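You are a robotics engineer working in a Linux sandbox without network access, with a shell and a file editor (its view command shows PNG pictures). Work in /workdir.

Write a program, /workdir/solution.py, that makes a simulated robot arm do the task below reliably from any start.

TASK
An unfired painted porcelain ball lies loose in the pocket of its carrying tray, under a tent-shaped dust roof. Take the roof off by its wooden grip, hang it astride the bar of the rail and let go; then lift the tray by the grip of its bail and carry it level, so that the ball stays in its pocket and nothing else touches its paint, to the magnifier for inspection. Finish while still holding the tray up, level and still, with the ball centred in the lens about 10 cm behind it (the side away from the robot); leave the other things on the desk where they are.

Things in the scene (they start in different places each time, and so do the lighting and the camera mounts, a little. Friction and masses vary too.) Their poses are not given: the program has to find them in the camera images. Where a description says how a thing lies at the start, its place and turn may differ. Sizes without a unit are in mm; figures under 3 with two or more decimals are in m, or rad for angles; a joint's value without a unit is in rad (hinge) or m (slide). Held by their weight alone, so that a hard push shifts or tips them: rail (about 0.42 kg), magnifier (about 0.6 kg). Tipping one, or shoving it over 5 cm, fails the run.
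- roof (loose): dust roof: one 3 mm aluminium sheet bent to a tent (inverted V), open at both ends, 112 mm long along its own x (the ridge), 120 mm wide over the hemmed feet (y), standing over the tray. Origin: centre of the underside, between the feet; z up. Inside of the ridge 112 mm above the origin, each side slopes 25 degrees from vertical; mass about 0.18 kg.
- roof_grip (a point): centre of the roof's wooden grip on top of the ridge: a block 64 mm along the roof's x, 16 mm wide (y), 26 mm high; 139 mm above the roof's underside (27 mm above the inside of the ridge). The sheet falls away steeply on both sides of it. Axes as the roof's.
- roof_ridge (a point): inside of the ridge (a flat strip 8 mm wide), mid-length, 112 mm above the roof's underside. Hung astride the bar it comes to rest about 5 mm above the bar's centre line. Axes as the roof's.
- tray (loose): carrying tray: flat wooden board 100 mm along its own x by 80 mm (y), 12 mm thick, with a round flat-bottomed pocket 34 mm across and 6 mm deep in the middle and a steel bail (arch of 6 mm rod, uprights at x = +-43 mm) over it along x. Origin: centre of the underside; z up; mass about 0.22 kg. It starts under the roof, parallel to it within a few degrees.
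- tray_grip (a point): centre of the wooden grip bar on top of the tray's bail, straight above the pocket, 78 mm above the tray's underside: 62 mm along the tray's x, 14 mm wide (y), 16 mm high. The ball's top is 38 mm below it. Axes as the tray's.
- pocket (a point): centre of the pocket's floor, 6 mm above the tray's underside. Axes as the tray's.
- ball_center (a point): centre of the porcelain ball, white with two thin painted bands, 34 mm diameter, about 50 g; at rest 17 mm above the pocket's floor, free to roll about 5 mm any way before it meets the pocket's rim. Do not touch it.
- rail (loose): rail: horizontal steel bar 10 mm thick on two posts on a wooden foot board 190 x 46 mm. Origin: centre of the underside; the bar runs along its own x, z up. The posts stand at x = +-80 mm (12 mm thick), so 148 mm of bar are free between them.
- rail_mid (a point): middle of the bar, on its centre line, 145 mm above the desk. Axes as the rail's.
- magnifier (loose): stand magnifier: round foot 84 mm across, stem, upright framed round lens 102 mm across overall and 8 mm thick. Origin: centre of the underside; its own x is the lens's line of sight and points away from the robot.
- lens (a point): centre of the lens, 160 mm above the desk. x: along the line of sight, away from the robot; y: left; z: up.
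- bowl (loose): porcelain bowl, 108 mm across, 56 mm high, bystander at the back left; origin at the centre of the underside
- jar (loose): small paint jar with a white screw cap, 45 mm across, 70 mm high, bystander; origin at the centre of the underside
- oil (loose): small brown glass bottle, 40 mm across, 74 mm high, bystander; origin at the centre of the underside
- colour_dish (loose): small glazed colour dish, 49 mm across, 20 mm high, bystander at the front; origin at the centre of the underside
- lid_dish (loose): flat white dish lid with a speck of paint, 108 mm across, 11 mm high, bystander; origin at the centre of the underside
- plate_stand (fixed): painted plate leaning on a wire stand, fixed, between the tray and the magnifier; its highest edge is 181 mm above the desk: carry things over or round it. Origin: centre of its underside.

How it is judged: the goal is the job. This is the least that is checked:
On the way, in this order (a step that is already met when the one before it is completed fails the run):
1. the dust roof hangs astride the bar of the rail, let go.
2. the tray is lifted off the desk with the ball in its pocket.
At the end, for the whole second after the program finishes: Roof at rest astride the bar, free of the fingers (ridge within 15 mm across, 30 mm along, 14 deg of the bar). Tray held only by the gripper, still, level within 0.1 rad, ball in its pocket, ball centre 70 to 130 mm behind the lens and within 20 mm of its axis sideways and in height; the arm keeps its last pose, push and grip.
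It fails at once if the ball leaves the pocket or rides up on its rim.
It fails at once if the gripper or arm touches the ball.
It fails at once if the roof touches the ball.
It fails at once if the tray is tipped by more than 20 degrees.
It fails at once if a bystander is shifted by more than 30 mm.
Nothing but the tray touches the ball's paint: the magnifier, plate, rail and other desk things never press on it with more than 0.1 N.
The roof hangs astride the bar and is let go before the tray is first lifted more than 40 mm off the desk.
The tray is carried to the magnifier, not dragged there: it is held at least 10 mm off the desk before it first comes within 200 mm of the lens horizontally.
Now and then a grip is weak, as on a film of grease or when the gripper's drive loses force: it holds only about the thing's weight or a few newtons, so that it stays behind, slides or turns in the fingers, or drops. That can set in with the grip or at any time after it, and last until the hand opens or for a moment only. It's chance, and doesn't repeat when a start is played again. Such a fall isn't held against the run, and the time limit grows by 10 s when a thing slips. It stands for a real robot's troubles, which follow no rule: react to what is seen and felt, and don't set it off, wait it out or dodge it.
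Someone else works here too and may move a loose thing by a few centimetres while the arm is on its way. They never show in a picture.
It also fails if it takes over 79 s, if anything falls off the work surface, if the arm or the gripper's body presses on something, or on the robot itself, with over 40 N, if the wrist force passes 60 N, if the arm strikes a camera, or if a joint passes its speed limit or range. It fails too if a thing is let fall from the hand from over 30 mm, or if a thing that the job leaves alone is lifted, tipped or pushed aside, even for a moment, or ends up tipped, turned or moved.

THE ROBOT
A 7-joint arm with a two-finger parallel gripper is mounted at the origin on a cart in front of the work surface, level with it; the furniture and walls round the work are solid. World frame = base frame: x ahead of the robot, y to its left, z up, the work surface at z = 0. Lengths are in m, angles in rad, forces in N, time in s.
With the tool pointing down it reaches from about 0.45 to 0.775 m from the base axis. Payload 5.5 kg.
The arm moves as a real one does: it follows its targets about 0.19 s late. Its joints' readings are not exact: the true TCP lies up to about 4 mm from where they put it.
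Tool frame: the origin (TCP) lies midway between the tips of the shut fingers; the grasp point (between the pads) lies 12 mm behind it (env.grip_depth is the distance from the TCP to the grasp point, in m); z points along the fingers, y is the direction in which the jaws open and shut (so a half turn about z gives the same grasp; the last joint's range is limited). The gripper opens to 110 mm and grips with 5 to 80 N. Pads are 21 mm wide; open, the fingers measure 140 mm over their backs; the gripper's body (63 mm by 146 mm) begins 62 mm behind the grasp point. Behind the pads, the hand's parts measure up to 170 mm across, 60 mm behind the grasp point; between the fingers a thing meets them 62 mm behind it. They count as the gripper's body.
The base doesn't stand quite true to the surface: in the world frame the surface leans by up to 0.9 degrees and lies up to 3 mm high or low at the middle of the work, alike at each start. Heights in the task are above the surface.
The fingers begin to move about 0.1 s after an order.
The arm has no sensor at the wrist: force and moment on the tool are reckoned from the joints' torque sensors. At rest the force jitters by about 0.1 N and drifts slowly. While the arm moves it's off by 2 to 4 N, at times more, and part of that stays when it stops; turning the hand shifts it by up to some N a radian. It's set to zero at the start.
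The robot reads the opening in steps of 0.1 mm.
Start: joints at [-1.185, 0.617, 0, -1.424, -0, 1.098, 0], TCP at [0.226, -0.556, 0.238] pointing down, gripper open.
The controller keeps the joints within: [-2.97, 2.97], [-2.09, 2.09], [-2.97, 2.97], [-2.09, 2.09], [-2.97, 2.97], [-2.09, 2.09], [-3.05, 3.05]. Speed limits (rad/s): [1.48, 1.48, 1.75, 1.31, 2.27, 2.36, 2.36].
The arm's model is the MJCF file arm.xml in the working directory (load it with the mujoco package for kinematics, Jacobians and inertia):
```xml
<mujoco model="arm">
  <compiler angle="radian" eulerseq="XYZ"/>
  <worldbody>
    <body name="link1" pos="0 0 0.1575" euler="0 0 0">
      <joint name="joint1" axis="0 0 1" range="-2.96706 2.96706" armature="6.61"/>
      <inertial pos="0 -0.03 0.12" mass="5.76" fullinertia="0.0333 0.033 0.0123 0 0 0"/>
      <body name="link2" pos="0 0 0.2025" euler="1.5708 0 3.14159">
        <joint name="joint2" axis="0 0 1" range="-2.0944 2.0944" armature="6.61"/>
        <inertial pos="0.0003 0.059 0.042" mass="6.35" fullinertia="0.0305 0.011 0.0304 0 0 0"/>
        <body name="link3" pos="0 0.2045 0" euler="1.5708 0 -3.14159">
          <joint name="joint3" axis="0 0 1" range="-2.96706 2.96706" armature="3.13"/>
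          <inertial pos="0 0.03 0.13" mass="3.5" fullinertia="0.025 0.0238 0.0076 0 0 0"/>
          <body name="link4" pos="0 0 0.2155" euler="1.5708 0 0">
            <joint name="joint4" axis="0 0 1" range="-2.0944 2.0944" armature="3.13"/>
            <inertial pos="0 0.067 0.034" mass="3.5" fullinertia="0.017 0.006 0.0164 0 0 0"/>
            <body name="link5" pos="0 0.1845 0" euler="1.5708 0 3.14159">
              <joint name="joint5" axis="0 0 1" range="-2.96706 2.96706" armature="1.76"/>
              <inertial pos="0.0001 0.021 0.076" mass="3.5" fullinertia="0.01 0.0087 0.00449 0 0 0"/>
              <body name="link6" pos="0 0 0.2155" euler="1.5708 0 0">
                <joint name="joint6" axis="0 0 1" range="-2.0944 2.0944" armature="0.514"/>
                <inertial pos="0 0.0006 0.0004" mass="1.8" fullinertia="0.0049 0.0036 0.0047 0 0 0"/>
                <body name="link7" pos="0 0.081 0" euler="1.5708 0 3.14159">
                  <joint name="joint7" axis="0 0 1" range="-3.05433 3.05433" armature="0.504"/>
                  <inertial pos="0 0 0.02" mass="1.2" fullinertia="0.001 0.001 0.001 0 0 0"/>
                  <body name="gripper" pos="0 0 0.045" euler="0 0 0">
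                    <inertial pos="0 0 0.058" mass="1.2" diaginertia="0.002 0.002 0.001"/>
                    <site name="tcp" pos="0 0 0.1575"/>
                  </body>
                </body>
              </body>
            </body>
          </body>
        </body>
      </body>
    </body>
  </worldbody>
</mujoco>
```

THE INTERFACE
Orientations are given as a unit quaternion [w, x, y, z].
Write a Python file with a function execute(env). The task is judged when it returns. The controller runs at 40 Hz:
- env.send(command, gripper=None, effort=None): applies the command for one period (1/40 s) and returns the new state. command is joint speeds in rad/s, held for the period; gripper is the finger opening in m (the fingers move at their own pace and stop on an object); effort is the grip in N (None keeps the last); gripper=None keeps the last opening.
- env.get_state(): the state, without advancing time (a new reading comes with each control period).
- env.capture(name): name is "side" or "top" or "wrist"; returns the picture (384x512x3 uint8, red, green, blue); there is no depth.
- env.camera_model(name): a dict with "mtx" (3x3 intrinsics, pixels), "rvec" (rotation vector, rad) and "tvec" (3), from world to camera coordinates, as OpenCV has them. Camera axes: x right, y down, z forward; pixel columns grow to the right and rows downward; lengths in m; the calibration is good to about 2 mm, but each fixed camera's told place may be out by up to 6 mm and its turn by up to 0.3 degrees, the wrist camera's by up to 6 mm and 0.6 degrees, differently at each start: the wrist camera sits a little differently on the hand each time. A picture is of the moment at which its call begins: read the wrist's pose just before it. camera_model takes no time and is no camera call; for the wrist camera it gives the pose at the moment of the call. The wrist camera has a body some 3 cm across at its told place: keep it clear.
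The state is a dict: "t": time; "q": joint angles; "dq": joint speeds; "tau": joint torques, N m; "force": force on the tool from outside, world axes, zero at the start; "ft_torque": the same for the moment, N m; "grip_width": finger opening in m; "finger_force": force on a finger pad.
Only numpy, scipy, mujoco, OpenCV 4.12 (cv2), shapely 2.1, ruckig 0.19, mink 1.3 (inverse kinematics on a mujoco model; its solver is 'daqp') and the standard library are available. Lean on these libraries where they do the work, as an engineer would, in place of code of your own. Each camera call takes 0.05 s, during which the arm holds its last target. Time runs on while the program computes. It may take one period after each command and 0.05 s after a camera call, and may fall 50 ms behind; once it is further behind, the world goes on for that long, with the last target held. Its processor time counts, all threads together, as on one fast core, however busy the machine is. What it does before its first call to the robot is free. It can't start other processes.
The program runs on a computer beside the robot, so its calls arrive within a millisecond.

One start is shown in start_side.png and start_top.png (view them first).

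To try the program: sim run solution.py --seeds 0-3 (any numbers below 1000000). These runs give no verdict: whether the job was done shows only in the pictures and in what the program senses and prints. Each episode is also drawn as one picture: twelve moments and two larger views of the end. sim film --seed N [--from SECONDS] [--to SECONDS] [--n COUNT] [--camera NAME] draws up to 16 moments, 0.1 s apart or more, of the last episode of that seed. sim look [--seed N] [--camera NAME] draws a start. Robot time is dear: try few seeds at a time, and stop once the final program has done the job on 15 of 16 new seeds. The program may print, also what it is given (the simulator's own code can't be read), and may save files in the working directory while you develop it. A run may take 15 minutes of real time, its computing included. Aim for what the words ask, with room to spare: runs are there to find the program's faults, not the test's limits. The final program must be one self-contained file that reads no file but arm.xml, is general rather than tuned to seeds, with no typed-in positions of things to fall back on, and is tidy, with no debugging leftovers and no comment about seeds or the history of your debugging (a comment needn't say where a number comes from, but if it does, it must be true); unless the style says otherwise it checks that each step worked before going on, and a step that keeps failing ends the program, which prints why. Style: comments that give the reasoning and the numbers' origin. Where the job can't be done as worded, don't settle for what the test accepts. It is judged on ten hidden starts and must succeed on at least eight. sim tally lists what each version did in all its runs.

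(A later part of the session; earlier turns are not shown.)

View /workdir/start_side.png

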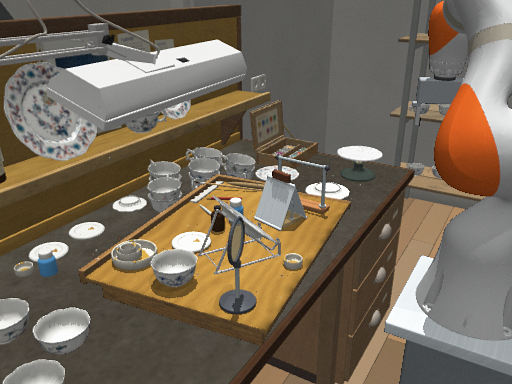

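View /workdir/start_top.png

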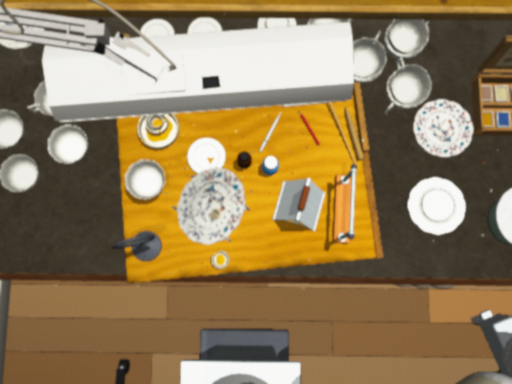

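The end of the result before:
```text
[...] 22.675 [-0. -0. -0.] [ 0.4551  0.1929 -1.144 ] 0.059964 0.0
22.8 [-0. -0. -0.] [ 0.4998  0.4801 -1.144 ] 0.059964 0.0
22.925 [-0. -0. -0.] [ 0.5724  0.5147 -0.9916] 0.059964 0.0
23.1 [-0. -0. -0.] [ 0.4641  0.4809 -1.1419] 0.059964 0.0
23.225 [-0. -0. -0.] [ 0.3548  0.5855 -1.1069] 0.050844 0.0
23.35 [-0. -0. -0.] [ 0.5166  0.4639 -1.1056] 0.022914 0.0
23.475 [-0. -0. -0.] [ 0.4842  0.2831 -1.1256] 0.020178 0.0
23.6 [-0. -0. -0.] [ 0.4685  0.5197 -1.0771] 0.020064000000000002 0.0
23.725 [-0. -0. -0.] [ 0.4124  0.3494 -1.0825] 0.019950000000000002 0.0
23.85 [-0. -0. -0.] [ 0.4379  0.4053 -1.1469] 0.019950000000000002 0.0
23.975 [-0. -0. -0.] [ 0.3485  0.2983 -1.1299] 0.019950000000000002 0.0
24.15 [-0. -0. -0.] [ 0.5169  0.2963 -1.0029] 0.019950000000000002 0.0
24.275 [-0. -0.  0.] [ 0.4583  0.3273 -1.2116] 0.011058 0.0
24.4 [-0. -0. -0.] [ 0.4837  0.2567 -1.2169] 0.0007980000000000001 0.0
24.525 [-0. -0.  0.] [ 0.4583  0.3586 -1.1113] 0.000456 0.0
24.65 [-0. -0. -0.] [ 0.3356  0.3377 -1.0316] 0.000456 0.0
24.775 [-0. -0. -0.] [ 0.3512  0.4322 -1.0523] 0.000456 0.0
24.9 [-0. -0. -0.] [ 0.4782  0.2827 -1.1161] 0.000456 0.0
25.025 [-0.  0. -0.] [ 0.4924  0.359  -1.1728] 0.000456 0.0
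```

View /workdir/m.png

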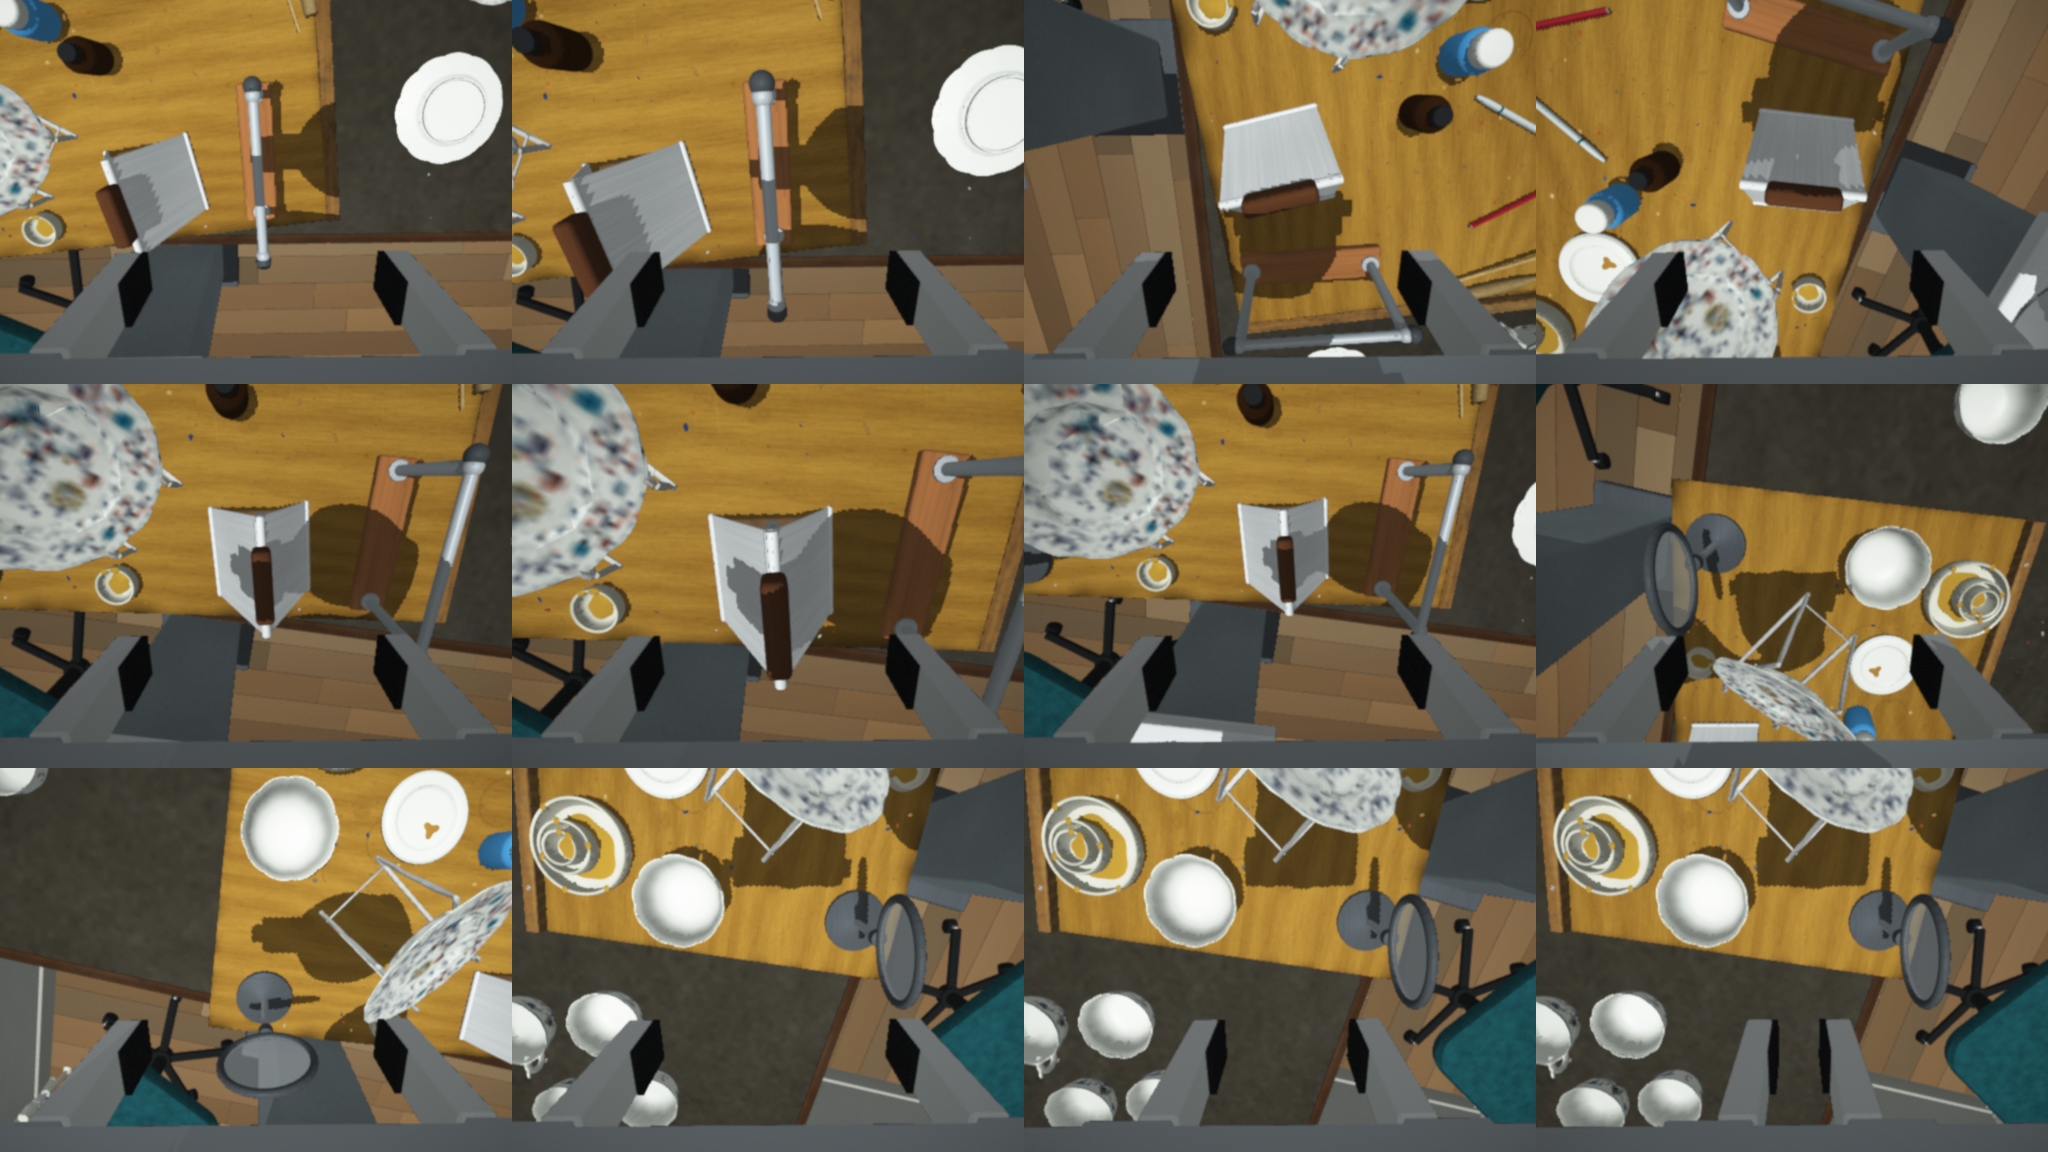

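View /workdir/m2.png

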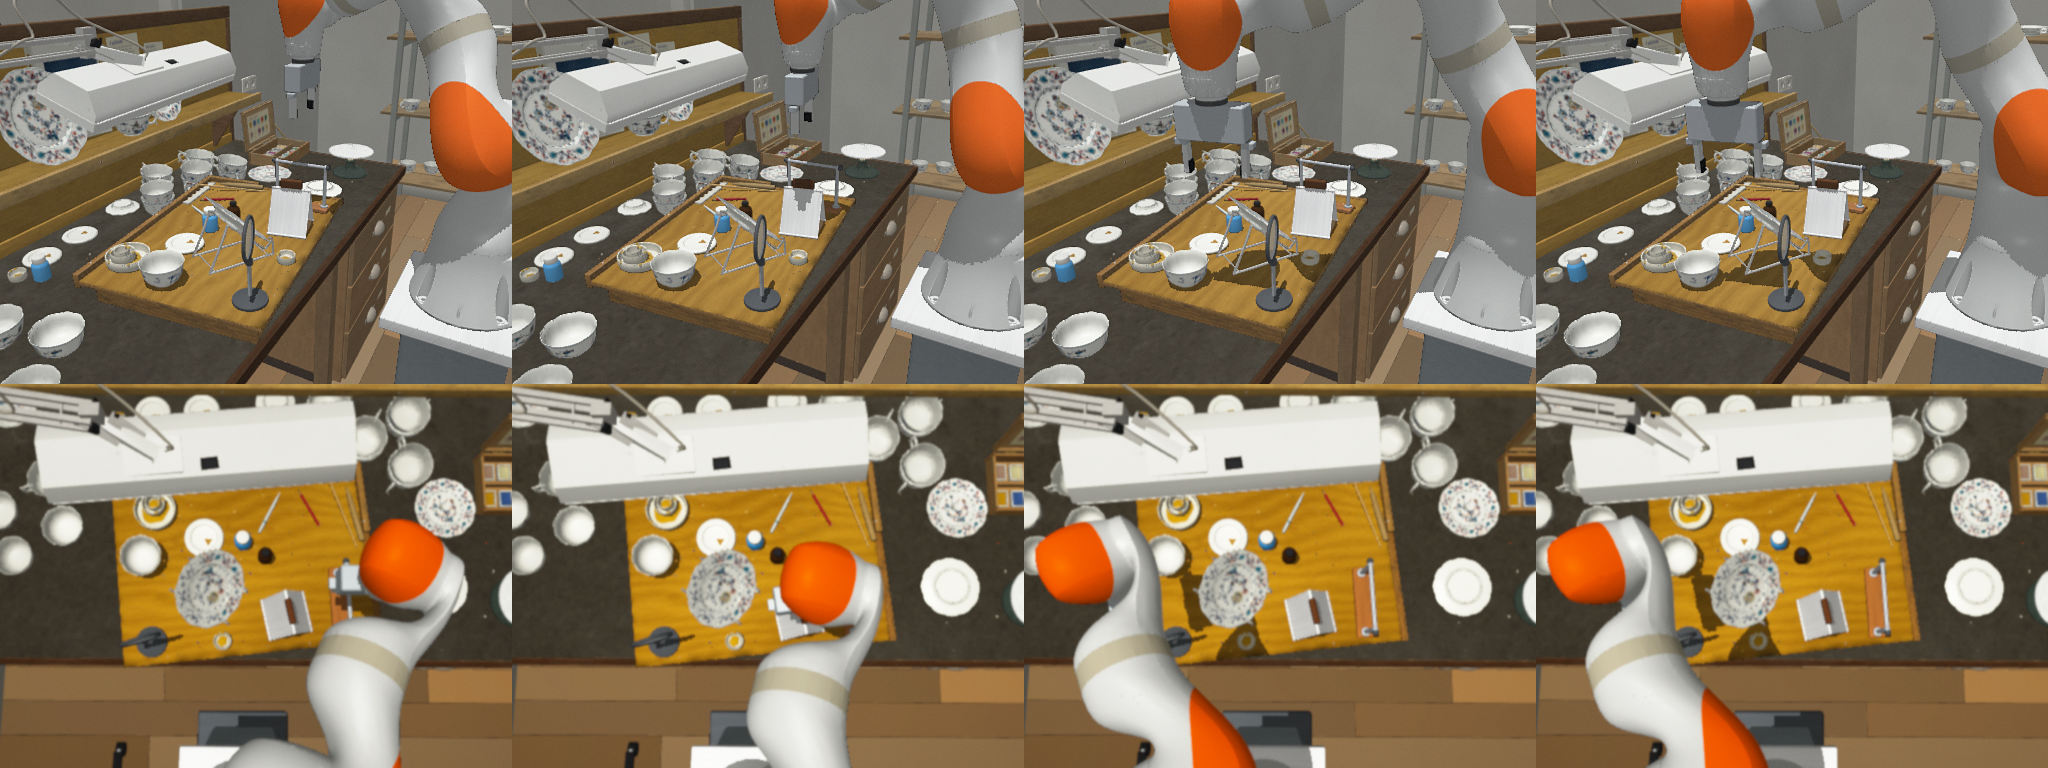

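```bash
cd /workdir; python -c "
import pickle,cv2,numpy as np
S,L=pickle.load(open('d/p1.pkl','rb'))
def g(t,n,x,y,w):
  s=[s for s in S if s['tag']==t and s['name']==n][0];return cv2.resize(s['im'][y:y+w,x:x+w,::-1],(500,500),interpolation=cv2.INTER_CUBIC)
I=[g('roof+','wrist',180,80,160),g('roofn','wrist',160,110,210),g('roof+','wrist',190,170,210),g('roof','wrist',370,40,130),g('mag','wrist',90,120,140),g('mag2','wrist',200,195,140),g('start','wrist',80,235,110),g('start','side',225,145,170)]
cv2.imwrite('m.png',np.vstack([np.hstack(I[k:k+4]) for k in (0,4)]))"
```

View /workdir/m.png

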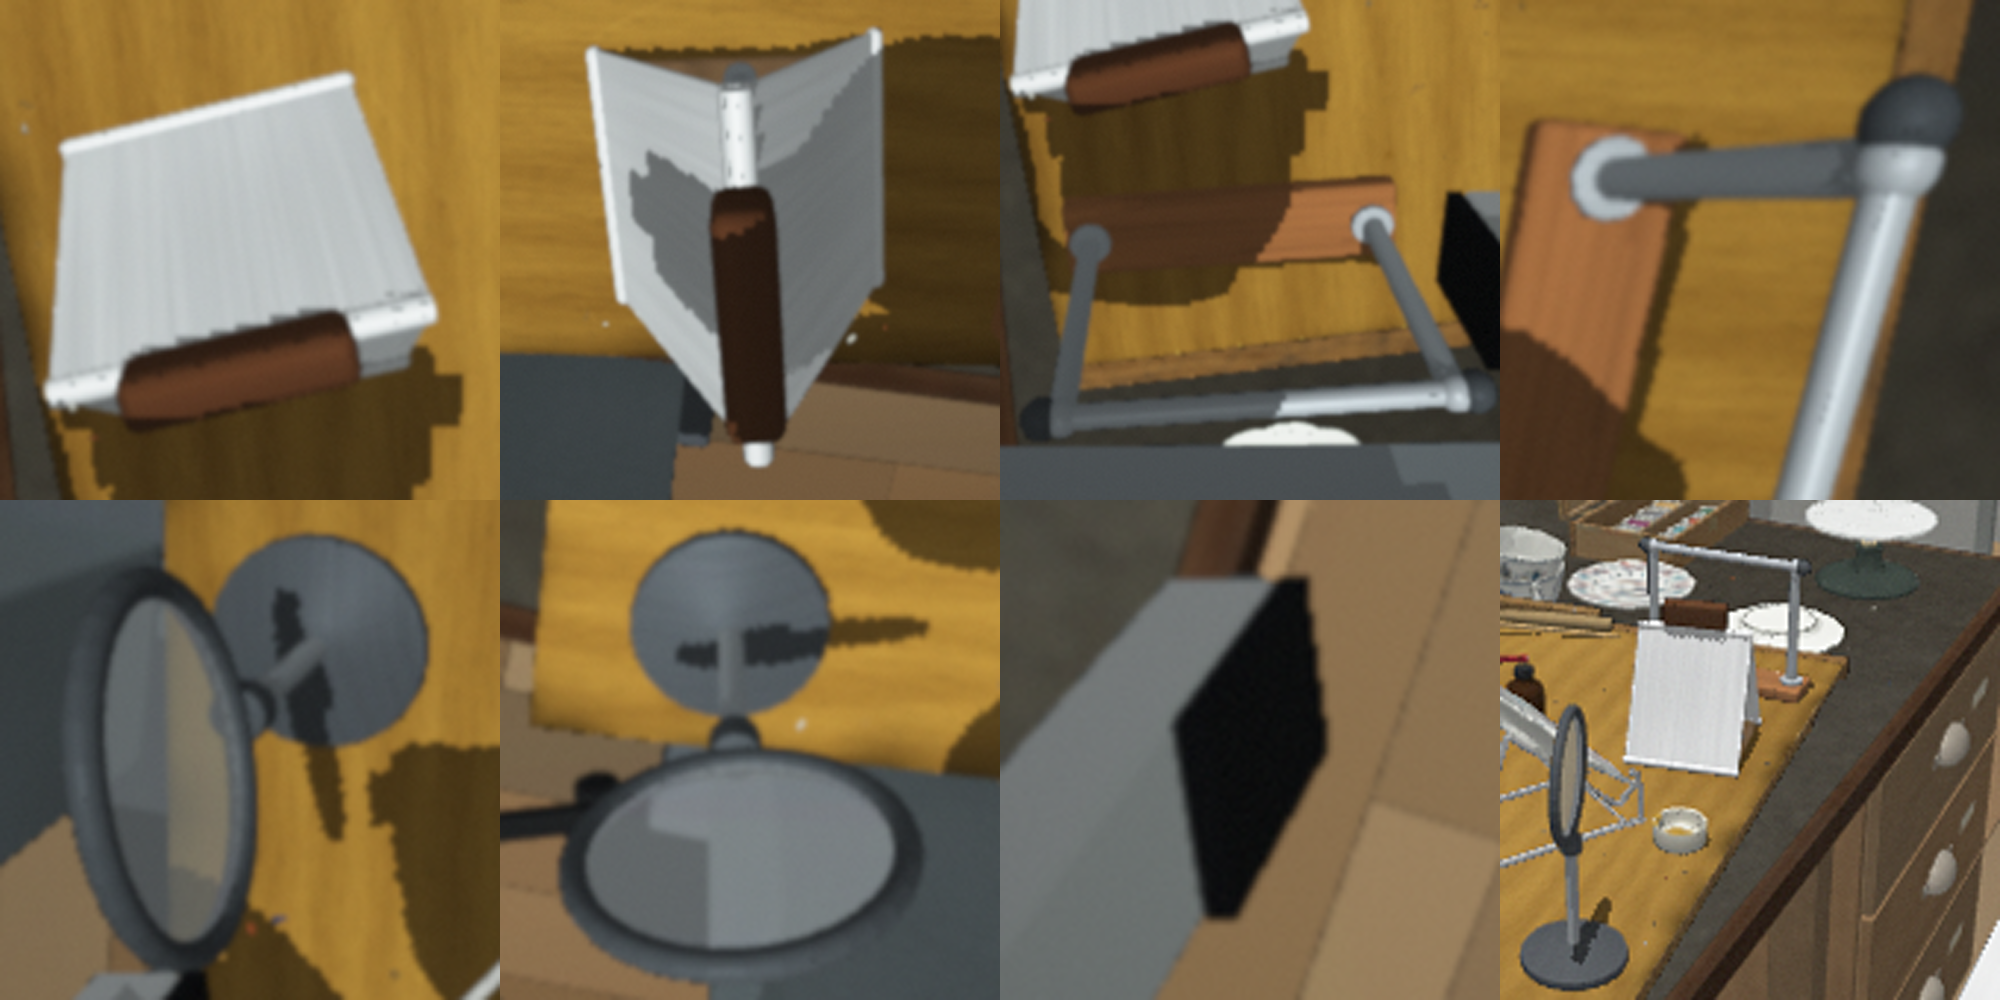

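```bash
cd /workdir; cat > vis.py <<'E'
import itertools
from collections import namedtuple

import cv2
import mink
import mujoco
import numpy as np
import ruckig
from scipy.spatial import ConvexHull
from scipy.spatial.transform import Rotation

cv2.setNumThreads(1)  # processor time is charged for all threads together


class Failure(Exception):
    """A step that cannot be completed; the message says why."""


# ------------------------------------------------------------------ poses (4x4)

def pose(x=0.0, y=0.0, z=0.0, yaw=0.0):
    return nudge(np.array([x, y, z, 0.0, 0.0, yaw]))


def nudge(six):
    """Pose from a shift and a rotation vector."""
    T = np.eye(4)
    T[:3, :3] = Rotation.from_rotvec(six[3:]).as_matrix()
    T[:3, 3] = six[:3]
    return T


def apply(T, points):
    return np.asarray(points) @ T[:3, :3].T + T[:3, 3]


def yaw_of(T):
    return np.arctan2(T[1, 0], T[0, 0])


def tilt_of(T):
    return np.arccos(np.clip(T[2, 2], -1.0, 1.0))


def half_turn_near(yaw, reference):
    """Of yaw + k*pi (the same grasp, or the same thing), the one nearest reference."""
    return reference + (yaw - reference + np.pi / 2) % np.pi - np.pi / 2


# ------------------------------------------------------------------ shapes (mm)

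GREY, BROWN, BLACK, UNSEEN = range(4)  # an UNSEEN part only hides other parts


def box(centre, size, bevel=0.0):
    signs = np.array(list(itertools.product((-1, 1), repeat=3)))
    halves = np.array(size) / 2 - bevel * (1 - np.eye(3))
    return np.unique(np.vstack([centre + signs * half for half in halves]), axis=0)


def rod(start, end, diameter, sides=16):
    axis = np.subtract(end, start, dtype=float)
    across = np.linalg.svd(axis[None])[2][1:]
    angle = np.arange(sides) * 2 * np.pi / sides
    rim = np.c_[np.cos(angle), np.sin(angle)] @ across * diameter / 2
    return np.vstack([start + rim, end + rim])


class Shape:
    """A rigid thing as convex parts, each given as (colour, corner points in mm)."""

    def __init__(self, name, parts):
        self.name = name
        self.parts = [(colour, np.array(points) / 1000) for colour, points in parts]
        self.faces = [np.unique(ConvexHull(points).equations.round(6), axis=0)
                      for _, points in self.parts]

    def hides(self, eye, points):
        """Parts x points: does the part cut the line of sight? All in the shape's frame."""
        result = []
        for faces in self.faces:
            rate = faces[:, :3] @ (points - eye).T + 1e-12
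            crossing = -(faces[:, :3] @ eye + faces[:, 3])[:, None] / rate
            enter = np.where(rate < 0, crossing, 0).max(axis=0)
            leave = np.where(rate > 0, crossing, 1).min(axis=0)
            result.append(enter < leave)
        return np.array(result)


def roof_side(sign):
    return [(x, sign * y, z) for x in (-56, 56)
            for y, z in ((4, 112), (6.2, 114.5), (55.5, 1.5), (58.2, 2.8))]


ROOF = Shape("roof", [
    (BROWN, box((0, 0, 139), (64, 16, 26), bevel=2)),
    (GREY, box((0, 0, 113.5), (112, 11, 3))),
    *[(GREY, roof_side(s)) for s in (-1, 1)],
    *[(GREY, rod((-56, s * 57.5, 2.5), (56, s * 57.5, 2.5), 5, 8)) for s in (-1, 1)]])
TRAY = Shape("tray", [
    (BROWN, box((0, 0, 78), (62, 14, 16), bevel=2)),
    (BROWN, box((0, 0, 6), (100, 80, 12))),
    (GREY, rod((-43, 0, 78), (43, 0, 78), 6, 8)),
    *[(GREY, rod((x, 0, 12), (x, 0, 78), 6, 8)) for x in (-43, 43)],
    (UNSEEN, rod((0, 0, 12), (0, 0, 38), 40, 8))])
RAIL = Shape("rail", [
    (BROWN, box((0, 0, 6), (190, 46, 12))),
    (GREY, rod((-80, 0, 145), (80, 0, 145), 10)),
    *[(GREY, rod((x, 0, 12), (x, 0, 145), 12)) for x in (-80, 80)],
    *[(UNSEEN, rod((x, 0, 12), (x, 0, 17), 25, 8)) for x in (-80, 80)],
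    *[(UNSEEN, box((x, 0, 145), (26, 18, 18))) for x in (-84, 84)]])
MAGNIFIER = Shape("magnifier", [
    (GREY, rod((0, 0, 0), (0, 0, 8), 84, 32)),
    (GREY, rod((0, 0, 8), (0, 0, 105), 10)),
    (GREY, np.vstack([rod((-1.5, 0, 160), (1.5, 0, 160), 102, 32),
                      rod((-4, 0, 160), (4, 0, 160), 97, 32)])),
    (UNSEEN, box((0, 0, 104), (20, 20, 20)))])


# ------------------------------------------------------------------ vision

Outline = namedtuple("Outline", "points pixels normals colours")
Fit = namedtuple("Fit", "pose support")


def colour_scores(rgb):
    """How GREY, BROWN and BLACK pixels are, 0..1. Channel ratios survive shadows."""
    r, g, b = np.moveaxis(rgb, -1, 0)
    grey = np.clip(((b + 1) / (r + 1) - 0.6) / 0.25, 0, 1)
    hue = (g - b) / np.maximum(r - b, 1)
    brown = np.clip((0.58 - hue) / 0.12, 0, 1) * (1 - grey)
    black = np.clip((45 - np.maximum(r, b)) / 20, 0, 1)
    return np.stack([grey, brown, black])


class View:
    """A picture, its camera's pose, and the (shape, pose) pairs that block the sight."""

    def __init__(self, image, matrix, camera, blockers=()):
        self.image = image.astype(np.float32)
        self.matrix = np.asarray(matrix)
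        self.camera = camera
        self.blockers = list(blockers)

    def projection(self, T):
        return self.matrix @ (np.linalg.inv(self.camera) @ T)[:3]

    def project(self, T, points):
        uvw = apply(self.projection(T), points)
        return uvw[:, :2] / np.maximum(uvw[:, 2:], 0.01)

    def outline(self, shape, T, spacing):
        """Visible points of the parts' silhouettes, about `spacing` pixels apart."""
        rows = []
        for index, (colour, corners) in enumerate(shape.parts):
            if colour == UNSEEN:
                continue
            uv = self.project(T, corners)
            loop = cv2.convexHull(uv.astype(np.float32), returnPoints=False).ravel()
            loop = np.r_[loop, loop[0]]
            edges = np.diff(uv[loop], axis=0)
            lengths = np.linalg.norm(edges, axis=1)
            run = np.r_[0, np.cumsum(lengths)]
            at = np.arange(spacing / 2, run[-1], spacing)
            edge = np.searchsorted(run, at) - 1
            points = np.transpose([np.interp(at, run, c) for c in corners[loop].T])
            normals = edges[edge, ::-1] * (1, -1) / lengths[edge, None]
            rows.append((points, normals, np.full(len(at), colour), np.full(len(at), index)))
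        points, normals, colours, owner = map(np.concatenate, zip(*rows))
        pixels = self.project(T, points)
        keep = np.all((pixels > 3) & (pixels < np.subtract(self.image.shape[1::-1], 4)), axis=1)

        eye = (np.linalg.inv(T) @ self.camera)[:3, 3]
        other = np.arange(len(shape.parts))[:, None] != owner
        keep &= ~(shape.hides(eye, points) & other).any(axis=0)
        # No edge shows where a part of the same colour lies behind.
        alike = np.array([colour for colour, _ in shape.parts])[:, None] == colours
        keep &= ~(shape.hides(eye, eye + 5 * (points - eye)) & other & alike).any(axis=0)
        for blocker, B in self.blockers:
            if blocker is not shape:
                into = np.linalg.inv(B) @ T
                keep &= ~blocker.hides(apply(into, eye), apply(into, points)).any(axis=0)
        return Outline(points[keep], pixels[keep], normals[keep], colours[keep])

    def edges(self, outline, reach):
        """Per outline point: pixels along its normal to the best edge, and its weight."""
        steps = np.arange(-reach - 3, reach + 4)
        at = (outline.pixels[:, None] + steps[:, None] * outline.normals[:, None])
        strip = cv2.remap(self.image, at.astype(np.float32), None, cv2.INTER_LINEAR,
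                          borderMode=cv2.BORDER_REPLICATE)
        row = np.arange(len(strip))
        match = colour_scores(strip)[outline.colours, row]
        slope = np.linalg.norm(strip[:, 3:-1] - strip[:, 1:-3], axis=2)
        before, here, after = slope[:, :-2], slope[:, 1:-1], slope[:, 2:]
        contrast = np.tanh(4 * here / (np.linalg.norm(strip[:, 3:-3], axis=2) + 40))
        # A true edge has the part's colour inside and, unlike a shadow's, another outside.
        score = contrast * match[:, 1:-5] * (1 - 0.7 * match[:, 5:-1])
        score *= (here >= before) & (here > after)
        best = np.argmax(score * np.exp(-(steps[3:-3] / (reach + 1)) ** 2), axis=1)
        a, b, c = before[row, best], here[row, best], after[row, best]
        fraction = np.clip(0.5 * (c - a) / np.maximum(2 * b - a - c, 1e-6), -0.5, 0.5)
        return best - reach + fraction, score[row, best]


def search(shape, view, guess, radius, turn, pitch):
    """The upright pose on a grid round `guess` whose outline best parts the colours."""
    scores = colour_scores(cv2.blur(view.image, (3, 3)))
    scores[:, [0, -1]] = scores[:, :, [0, -1]] = 0
    height, width = scores.shape[1:]
    ticks = [np.arange(-r, r + 1e-6, pitch) for r in np.broadcast_to(radius, 2)]
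    shifts = np.array([(x, y, 0) for x, y in itertools.product(*ticks)])
    moved = (shifts @ view.projection(np.eye(4))[:, :3].T).astype(np.float32)
    distance = np.linalg.norm(view.camera[:3, 3] - guess[:3, 3])
    scale = view.matrix[0, 0] / distance
    band = max(1.5, 0.8 * pitch * scale)
    best = (-np.inf, guess)
    for angle in np.linspace(-turn, turn, 2 * int(np.ceil(turn / 0.1)) + 1):
        T = guess @ pose(yaw=angle)
        outline = view.outline(shape, T, 0.012 * scale)
        uvw = apply(view.projection(T), outline.points).astype(np.float32)
        u, v, w = (uvw[:, k] + moved[:, k, None] for k in range(3))
        u, v = u / w + 0.5, v / w + 0.5
        du, dv = (band * outline.normals.T).astype(np.float32)
        inside, outside = (
            scores[outline.colours, np.clip(v + s * dv, 0, height - 1).astype(int),
                   np.clip(u + s * du, 0, width - 1).astype(int)] for s in (-1, 1))
        total = (inside * (1 - 0.8 * outside)).sum(axis=1) / (len(du) + 10)
        if total.max() > best[0]:
            best = (total.max(), pose(*shifts[total.argmax()]) @ T)
    return best[1]


def refine(shape, views, guess, spread, reaches=(8, 6, 4, 3, 2, 2)):
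    """Pull the outline on to the edges in all views (robust Gauss-Newton).

    `spread` is the prior's standard deviation for shift and turn in the shape's
    frame. The support is the share of the outline that ends up on an edge.
    """
    six = np.zeros(6)
    prior = np.diag(1 / np.square(spread))
    for reach in reaches:
        T = guess @ nudge(six)
        rows = []
        for view in views:
            outline = view.outline(shape, T, 4)
            if len(outline.points) < 10:
                continue
            slopes = [(view.project(guess @ nudge(six + d), outline.points) - outline.pixels)
                      / 1e-5 for d in 1e-5 * np.eye(6)]
            rows.append((np.einsum("knd,nd->nk", slopes, outline.normals),
                         *view.edges(outline, reach)))
        if not rows:
            return Fit(guess, 0.0)
        J, offset, strength = map(np.concatenate, zip(*rows))
        change = np.zeros(6)
        for width in reach * np.array([1.0, 0.5, 0.3, 0.3]):
            weight = strength / (1 + ((offset - J @ change) / width) ** 2) ** 2
            change = np.linalg.solve(J.T * weight @ J + prior, J.T * weight @ offset - prior @ six)
        six += change
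    on_edge = (np.abs(offset - J @ change) < 1.5) & (strength > 0.1)
    return Fit(guess @ nudge(six), on_edge.mean())
E
cat > dev.py <<'E'
import pickle,time,numpy as np,cv2
from scipy.spatial.transform import Rotation
np.set_printoptions(precision=4,suppress=True,linewidth=170)
def cam(m):
    T=np.eye(4);T[:3,:3]=cv2.Rodrigues(np.array(m['rvec']))[0];T[:3,3]=m['tvec'];return np.linalg.inv(T)
def six(T): return np.r_[T[:3,3],Rotation.from_matrix(T[:3,:3]).as_euler('xyz')]
def draw(v,shape,T,size=500):
    o=v.outline(shape,T,4)
    if len(o.pixels)<2: return cv2.resize(v.image.astype(np.uint8)[...,::-1],(size,size))
    lo,hi=o.pixels.min(0),o.pixels.max(0);w=(hi-lo).max()+30;k=size/w;c=(lo+hi)/2-w/2
    im=cv2.warpAffine(v.image.astype(np.uint8)[...,::-1].copy(),np.array([[k,0,-k*c[0]],[0,k,-k*c[1]]]),(size,size),flags=cv2.INTER_CUBIC)
    for p,n in zip((o.pixels-c)*k,o.normals): cv2.circle(im,tuple(np.round(p).astype(int)),1,(0,255,0),-1)
    return im
def sheet(I,f='m.png',n=4):
    I=I+[I[0]*0]*(-len(I)%n);cv2.imwrite(f,np.vstack([np.hstack(I[k:k+n]) for k in range(0,len(I),n)]))
E
cat > t1.py <<'E'
from vis import *;from dev import *
S,L=pickle.load(open('d/p1.pkl','rb'))
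V={(s['tag'],s['name']):View(s['im'],s['m']['mtx'],cam(s['m'])) for s in S}
sp=[.02,.02,.004,.005,.005,.2];I=[]
for sh,tags in((ROOF,['rail','roof+','roof-','roof','roofn','up']),(RAIL,['rail','rail2','roof+','roof','up']),(MAGNIFIER,['mag','mag2','mag3'])):
    t=time.process_time();T=search(sh,V['start','top'],pose(.56,0,0),(.2,.38),np.pi/2,.008);print(sh.name,six(T),time.process_time()-t)
    f=refine(sh,[V['start','top']],T,sp,(3,3,2,2));print('top',six(f.pose),f.support);I.append(draw(V['start','top'],sh,f.pose))
    g=refine(sh,[V['start','side']],f.pose,sp);print('side',six(g.pose),g.support);I.append(draw(V['start','side'],sh,g.pose))
    for k,tag in enumerate(tags):
        v=V[tag,'wrist'];t=time.process_time();T=search(sh,v,f.pose,.06,.4,.004);t1=time.process_time();g=refine(sh,[v],T,sp);print(tag,six(g.pose),g.support,t1-t,time.process_time()-t1)
        if k in(1,2):I.append(draw(v,sh,g.pose))
sheet(I)
E
OMP_NUM_THREADS=1 python t1.py
```

View /workdir/m.png

```text
roof [ 0.496  -0.124   0.      0.      0.      0.1963] 0.3544932040000002
top [ 0.499  -0.1229  0.0011 -0.0007  0.0003  0.2087] 1.0
side [ 0.4879 -0.1075 -0.0024 -0.0006 -0.      0.2114] 0.8225806451612904
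rail [ 0.4874 -0.122  -0.0026  0.0037  0.0004  0.2281] 0.8050847457627118 0.027111600000000013 0.01039846600000005
roof+ [ 0.4943 -0.1267 -0.0012  0.0061  0.0024  0.2262] 0.8769230769230769 0.028976217999999943 0.010691545999999885
roof- [ 0.4911 -0.1197 -0.0031  0.0002 -0.0026  0.222 ] 0.792 0.030526148000000086 0.010550896000000032
roof [ 0.4892 -0.1248 -0.0022  0.0114  0.0001  0.2221] 0.9530201342281879 0.03187007799999986 0.011556035000000131
roofn [ 0.4893 -0.1258 -0.0021  0.0117 -0.0009  0.222 ] 0.8021390374331551 0.029163068999999986 0.011900274999999905
up [ 0.4889 -0.1242 -0.0022  0.0108  0.001   0.2214] 0.9618320610687023 0.026821349999999855 0.010611676000000125
rail [ 0.52  -0.268  0.     0.     0.     0.   ] 0.39077043899999997
top [ 0.5111 -0.2671 -0.0001 -0.0004  0.      0.0554] 0.7796610169491526
side [ 0.5227 -0.2424 -0.0026 -0.0006  0.0002  0.0317] 0.6705882352941176
rail [ 0.5264 -0.268  -0.0018  0.0015 -0.0001  0.0581] 0.6896551724137931 0.029992437999999844 0.011824936000000008
rail2 [ 0.5455 -0.2671 -0.0044  0.006  -0.      0.0546] 0.6378378378378379 0.03633402600000002 0.01502152400000023
roof+ [ 0.5314 -0.2709 -0.0023 -0.002   0.0019  0.0644] 0.8894009216589862 0.04170965399999993 0.01702082299999974
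roof [ 0.5269 -0.2676 -0.0019  0.0041 -0.      0.0605] 0.7983193277310925 0.04393197400000037 0.015810812999999868
up [ 0.5267 -0.2668 -0.0014  0.0044 -0.0006  0.0631] 0.7611940298507462 0.04124085399999977 0.015249755000000143
magnifier [0.432  0.244  0.     0.     0.     0.4909] 0.17076566400000015
top [ 0.4274  0.2409 -0.0003  0.0001  0.0003  0.3188] 1.0
side [ 0.4172  0.2496 -0.003   0.0005 -0.0004  0.3153] 0.9830508474576272
mag [0.4223 0.2331 0.0003 0.0038 0.003  0.3508] 0.7291666666666666 0.02125254200000004 0.009577676000000146
mag2 [ 0.4164  0.2361 -0.0023  0.0014  0.0006  0.3663] 0.81 0.022121450999999848 0.008492587000000107
mag3 [ 0.4207  0.2406  0.0027  0.0033 -0.0024  0.3143] 1.0 0.02107493199999988 0.008847176000000179
```

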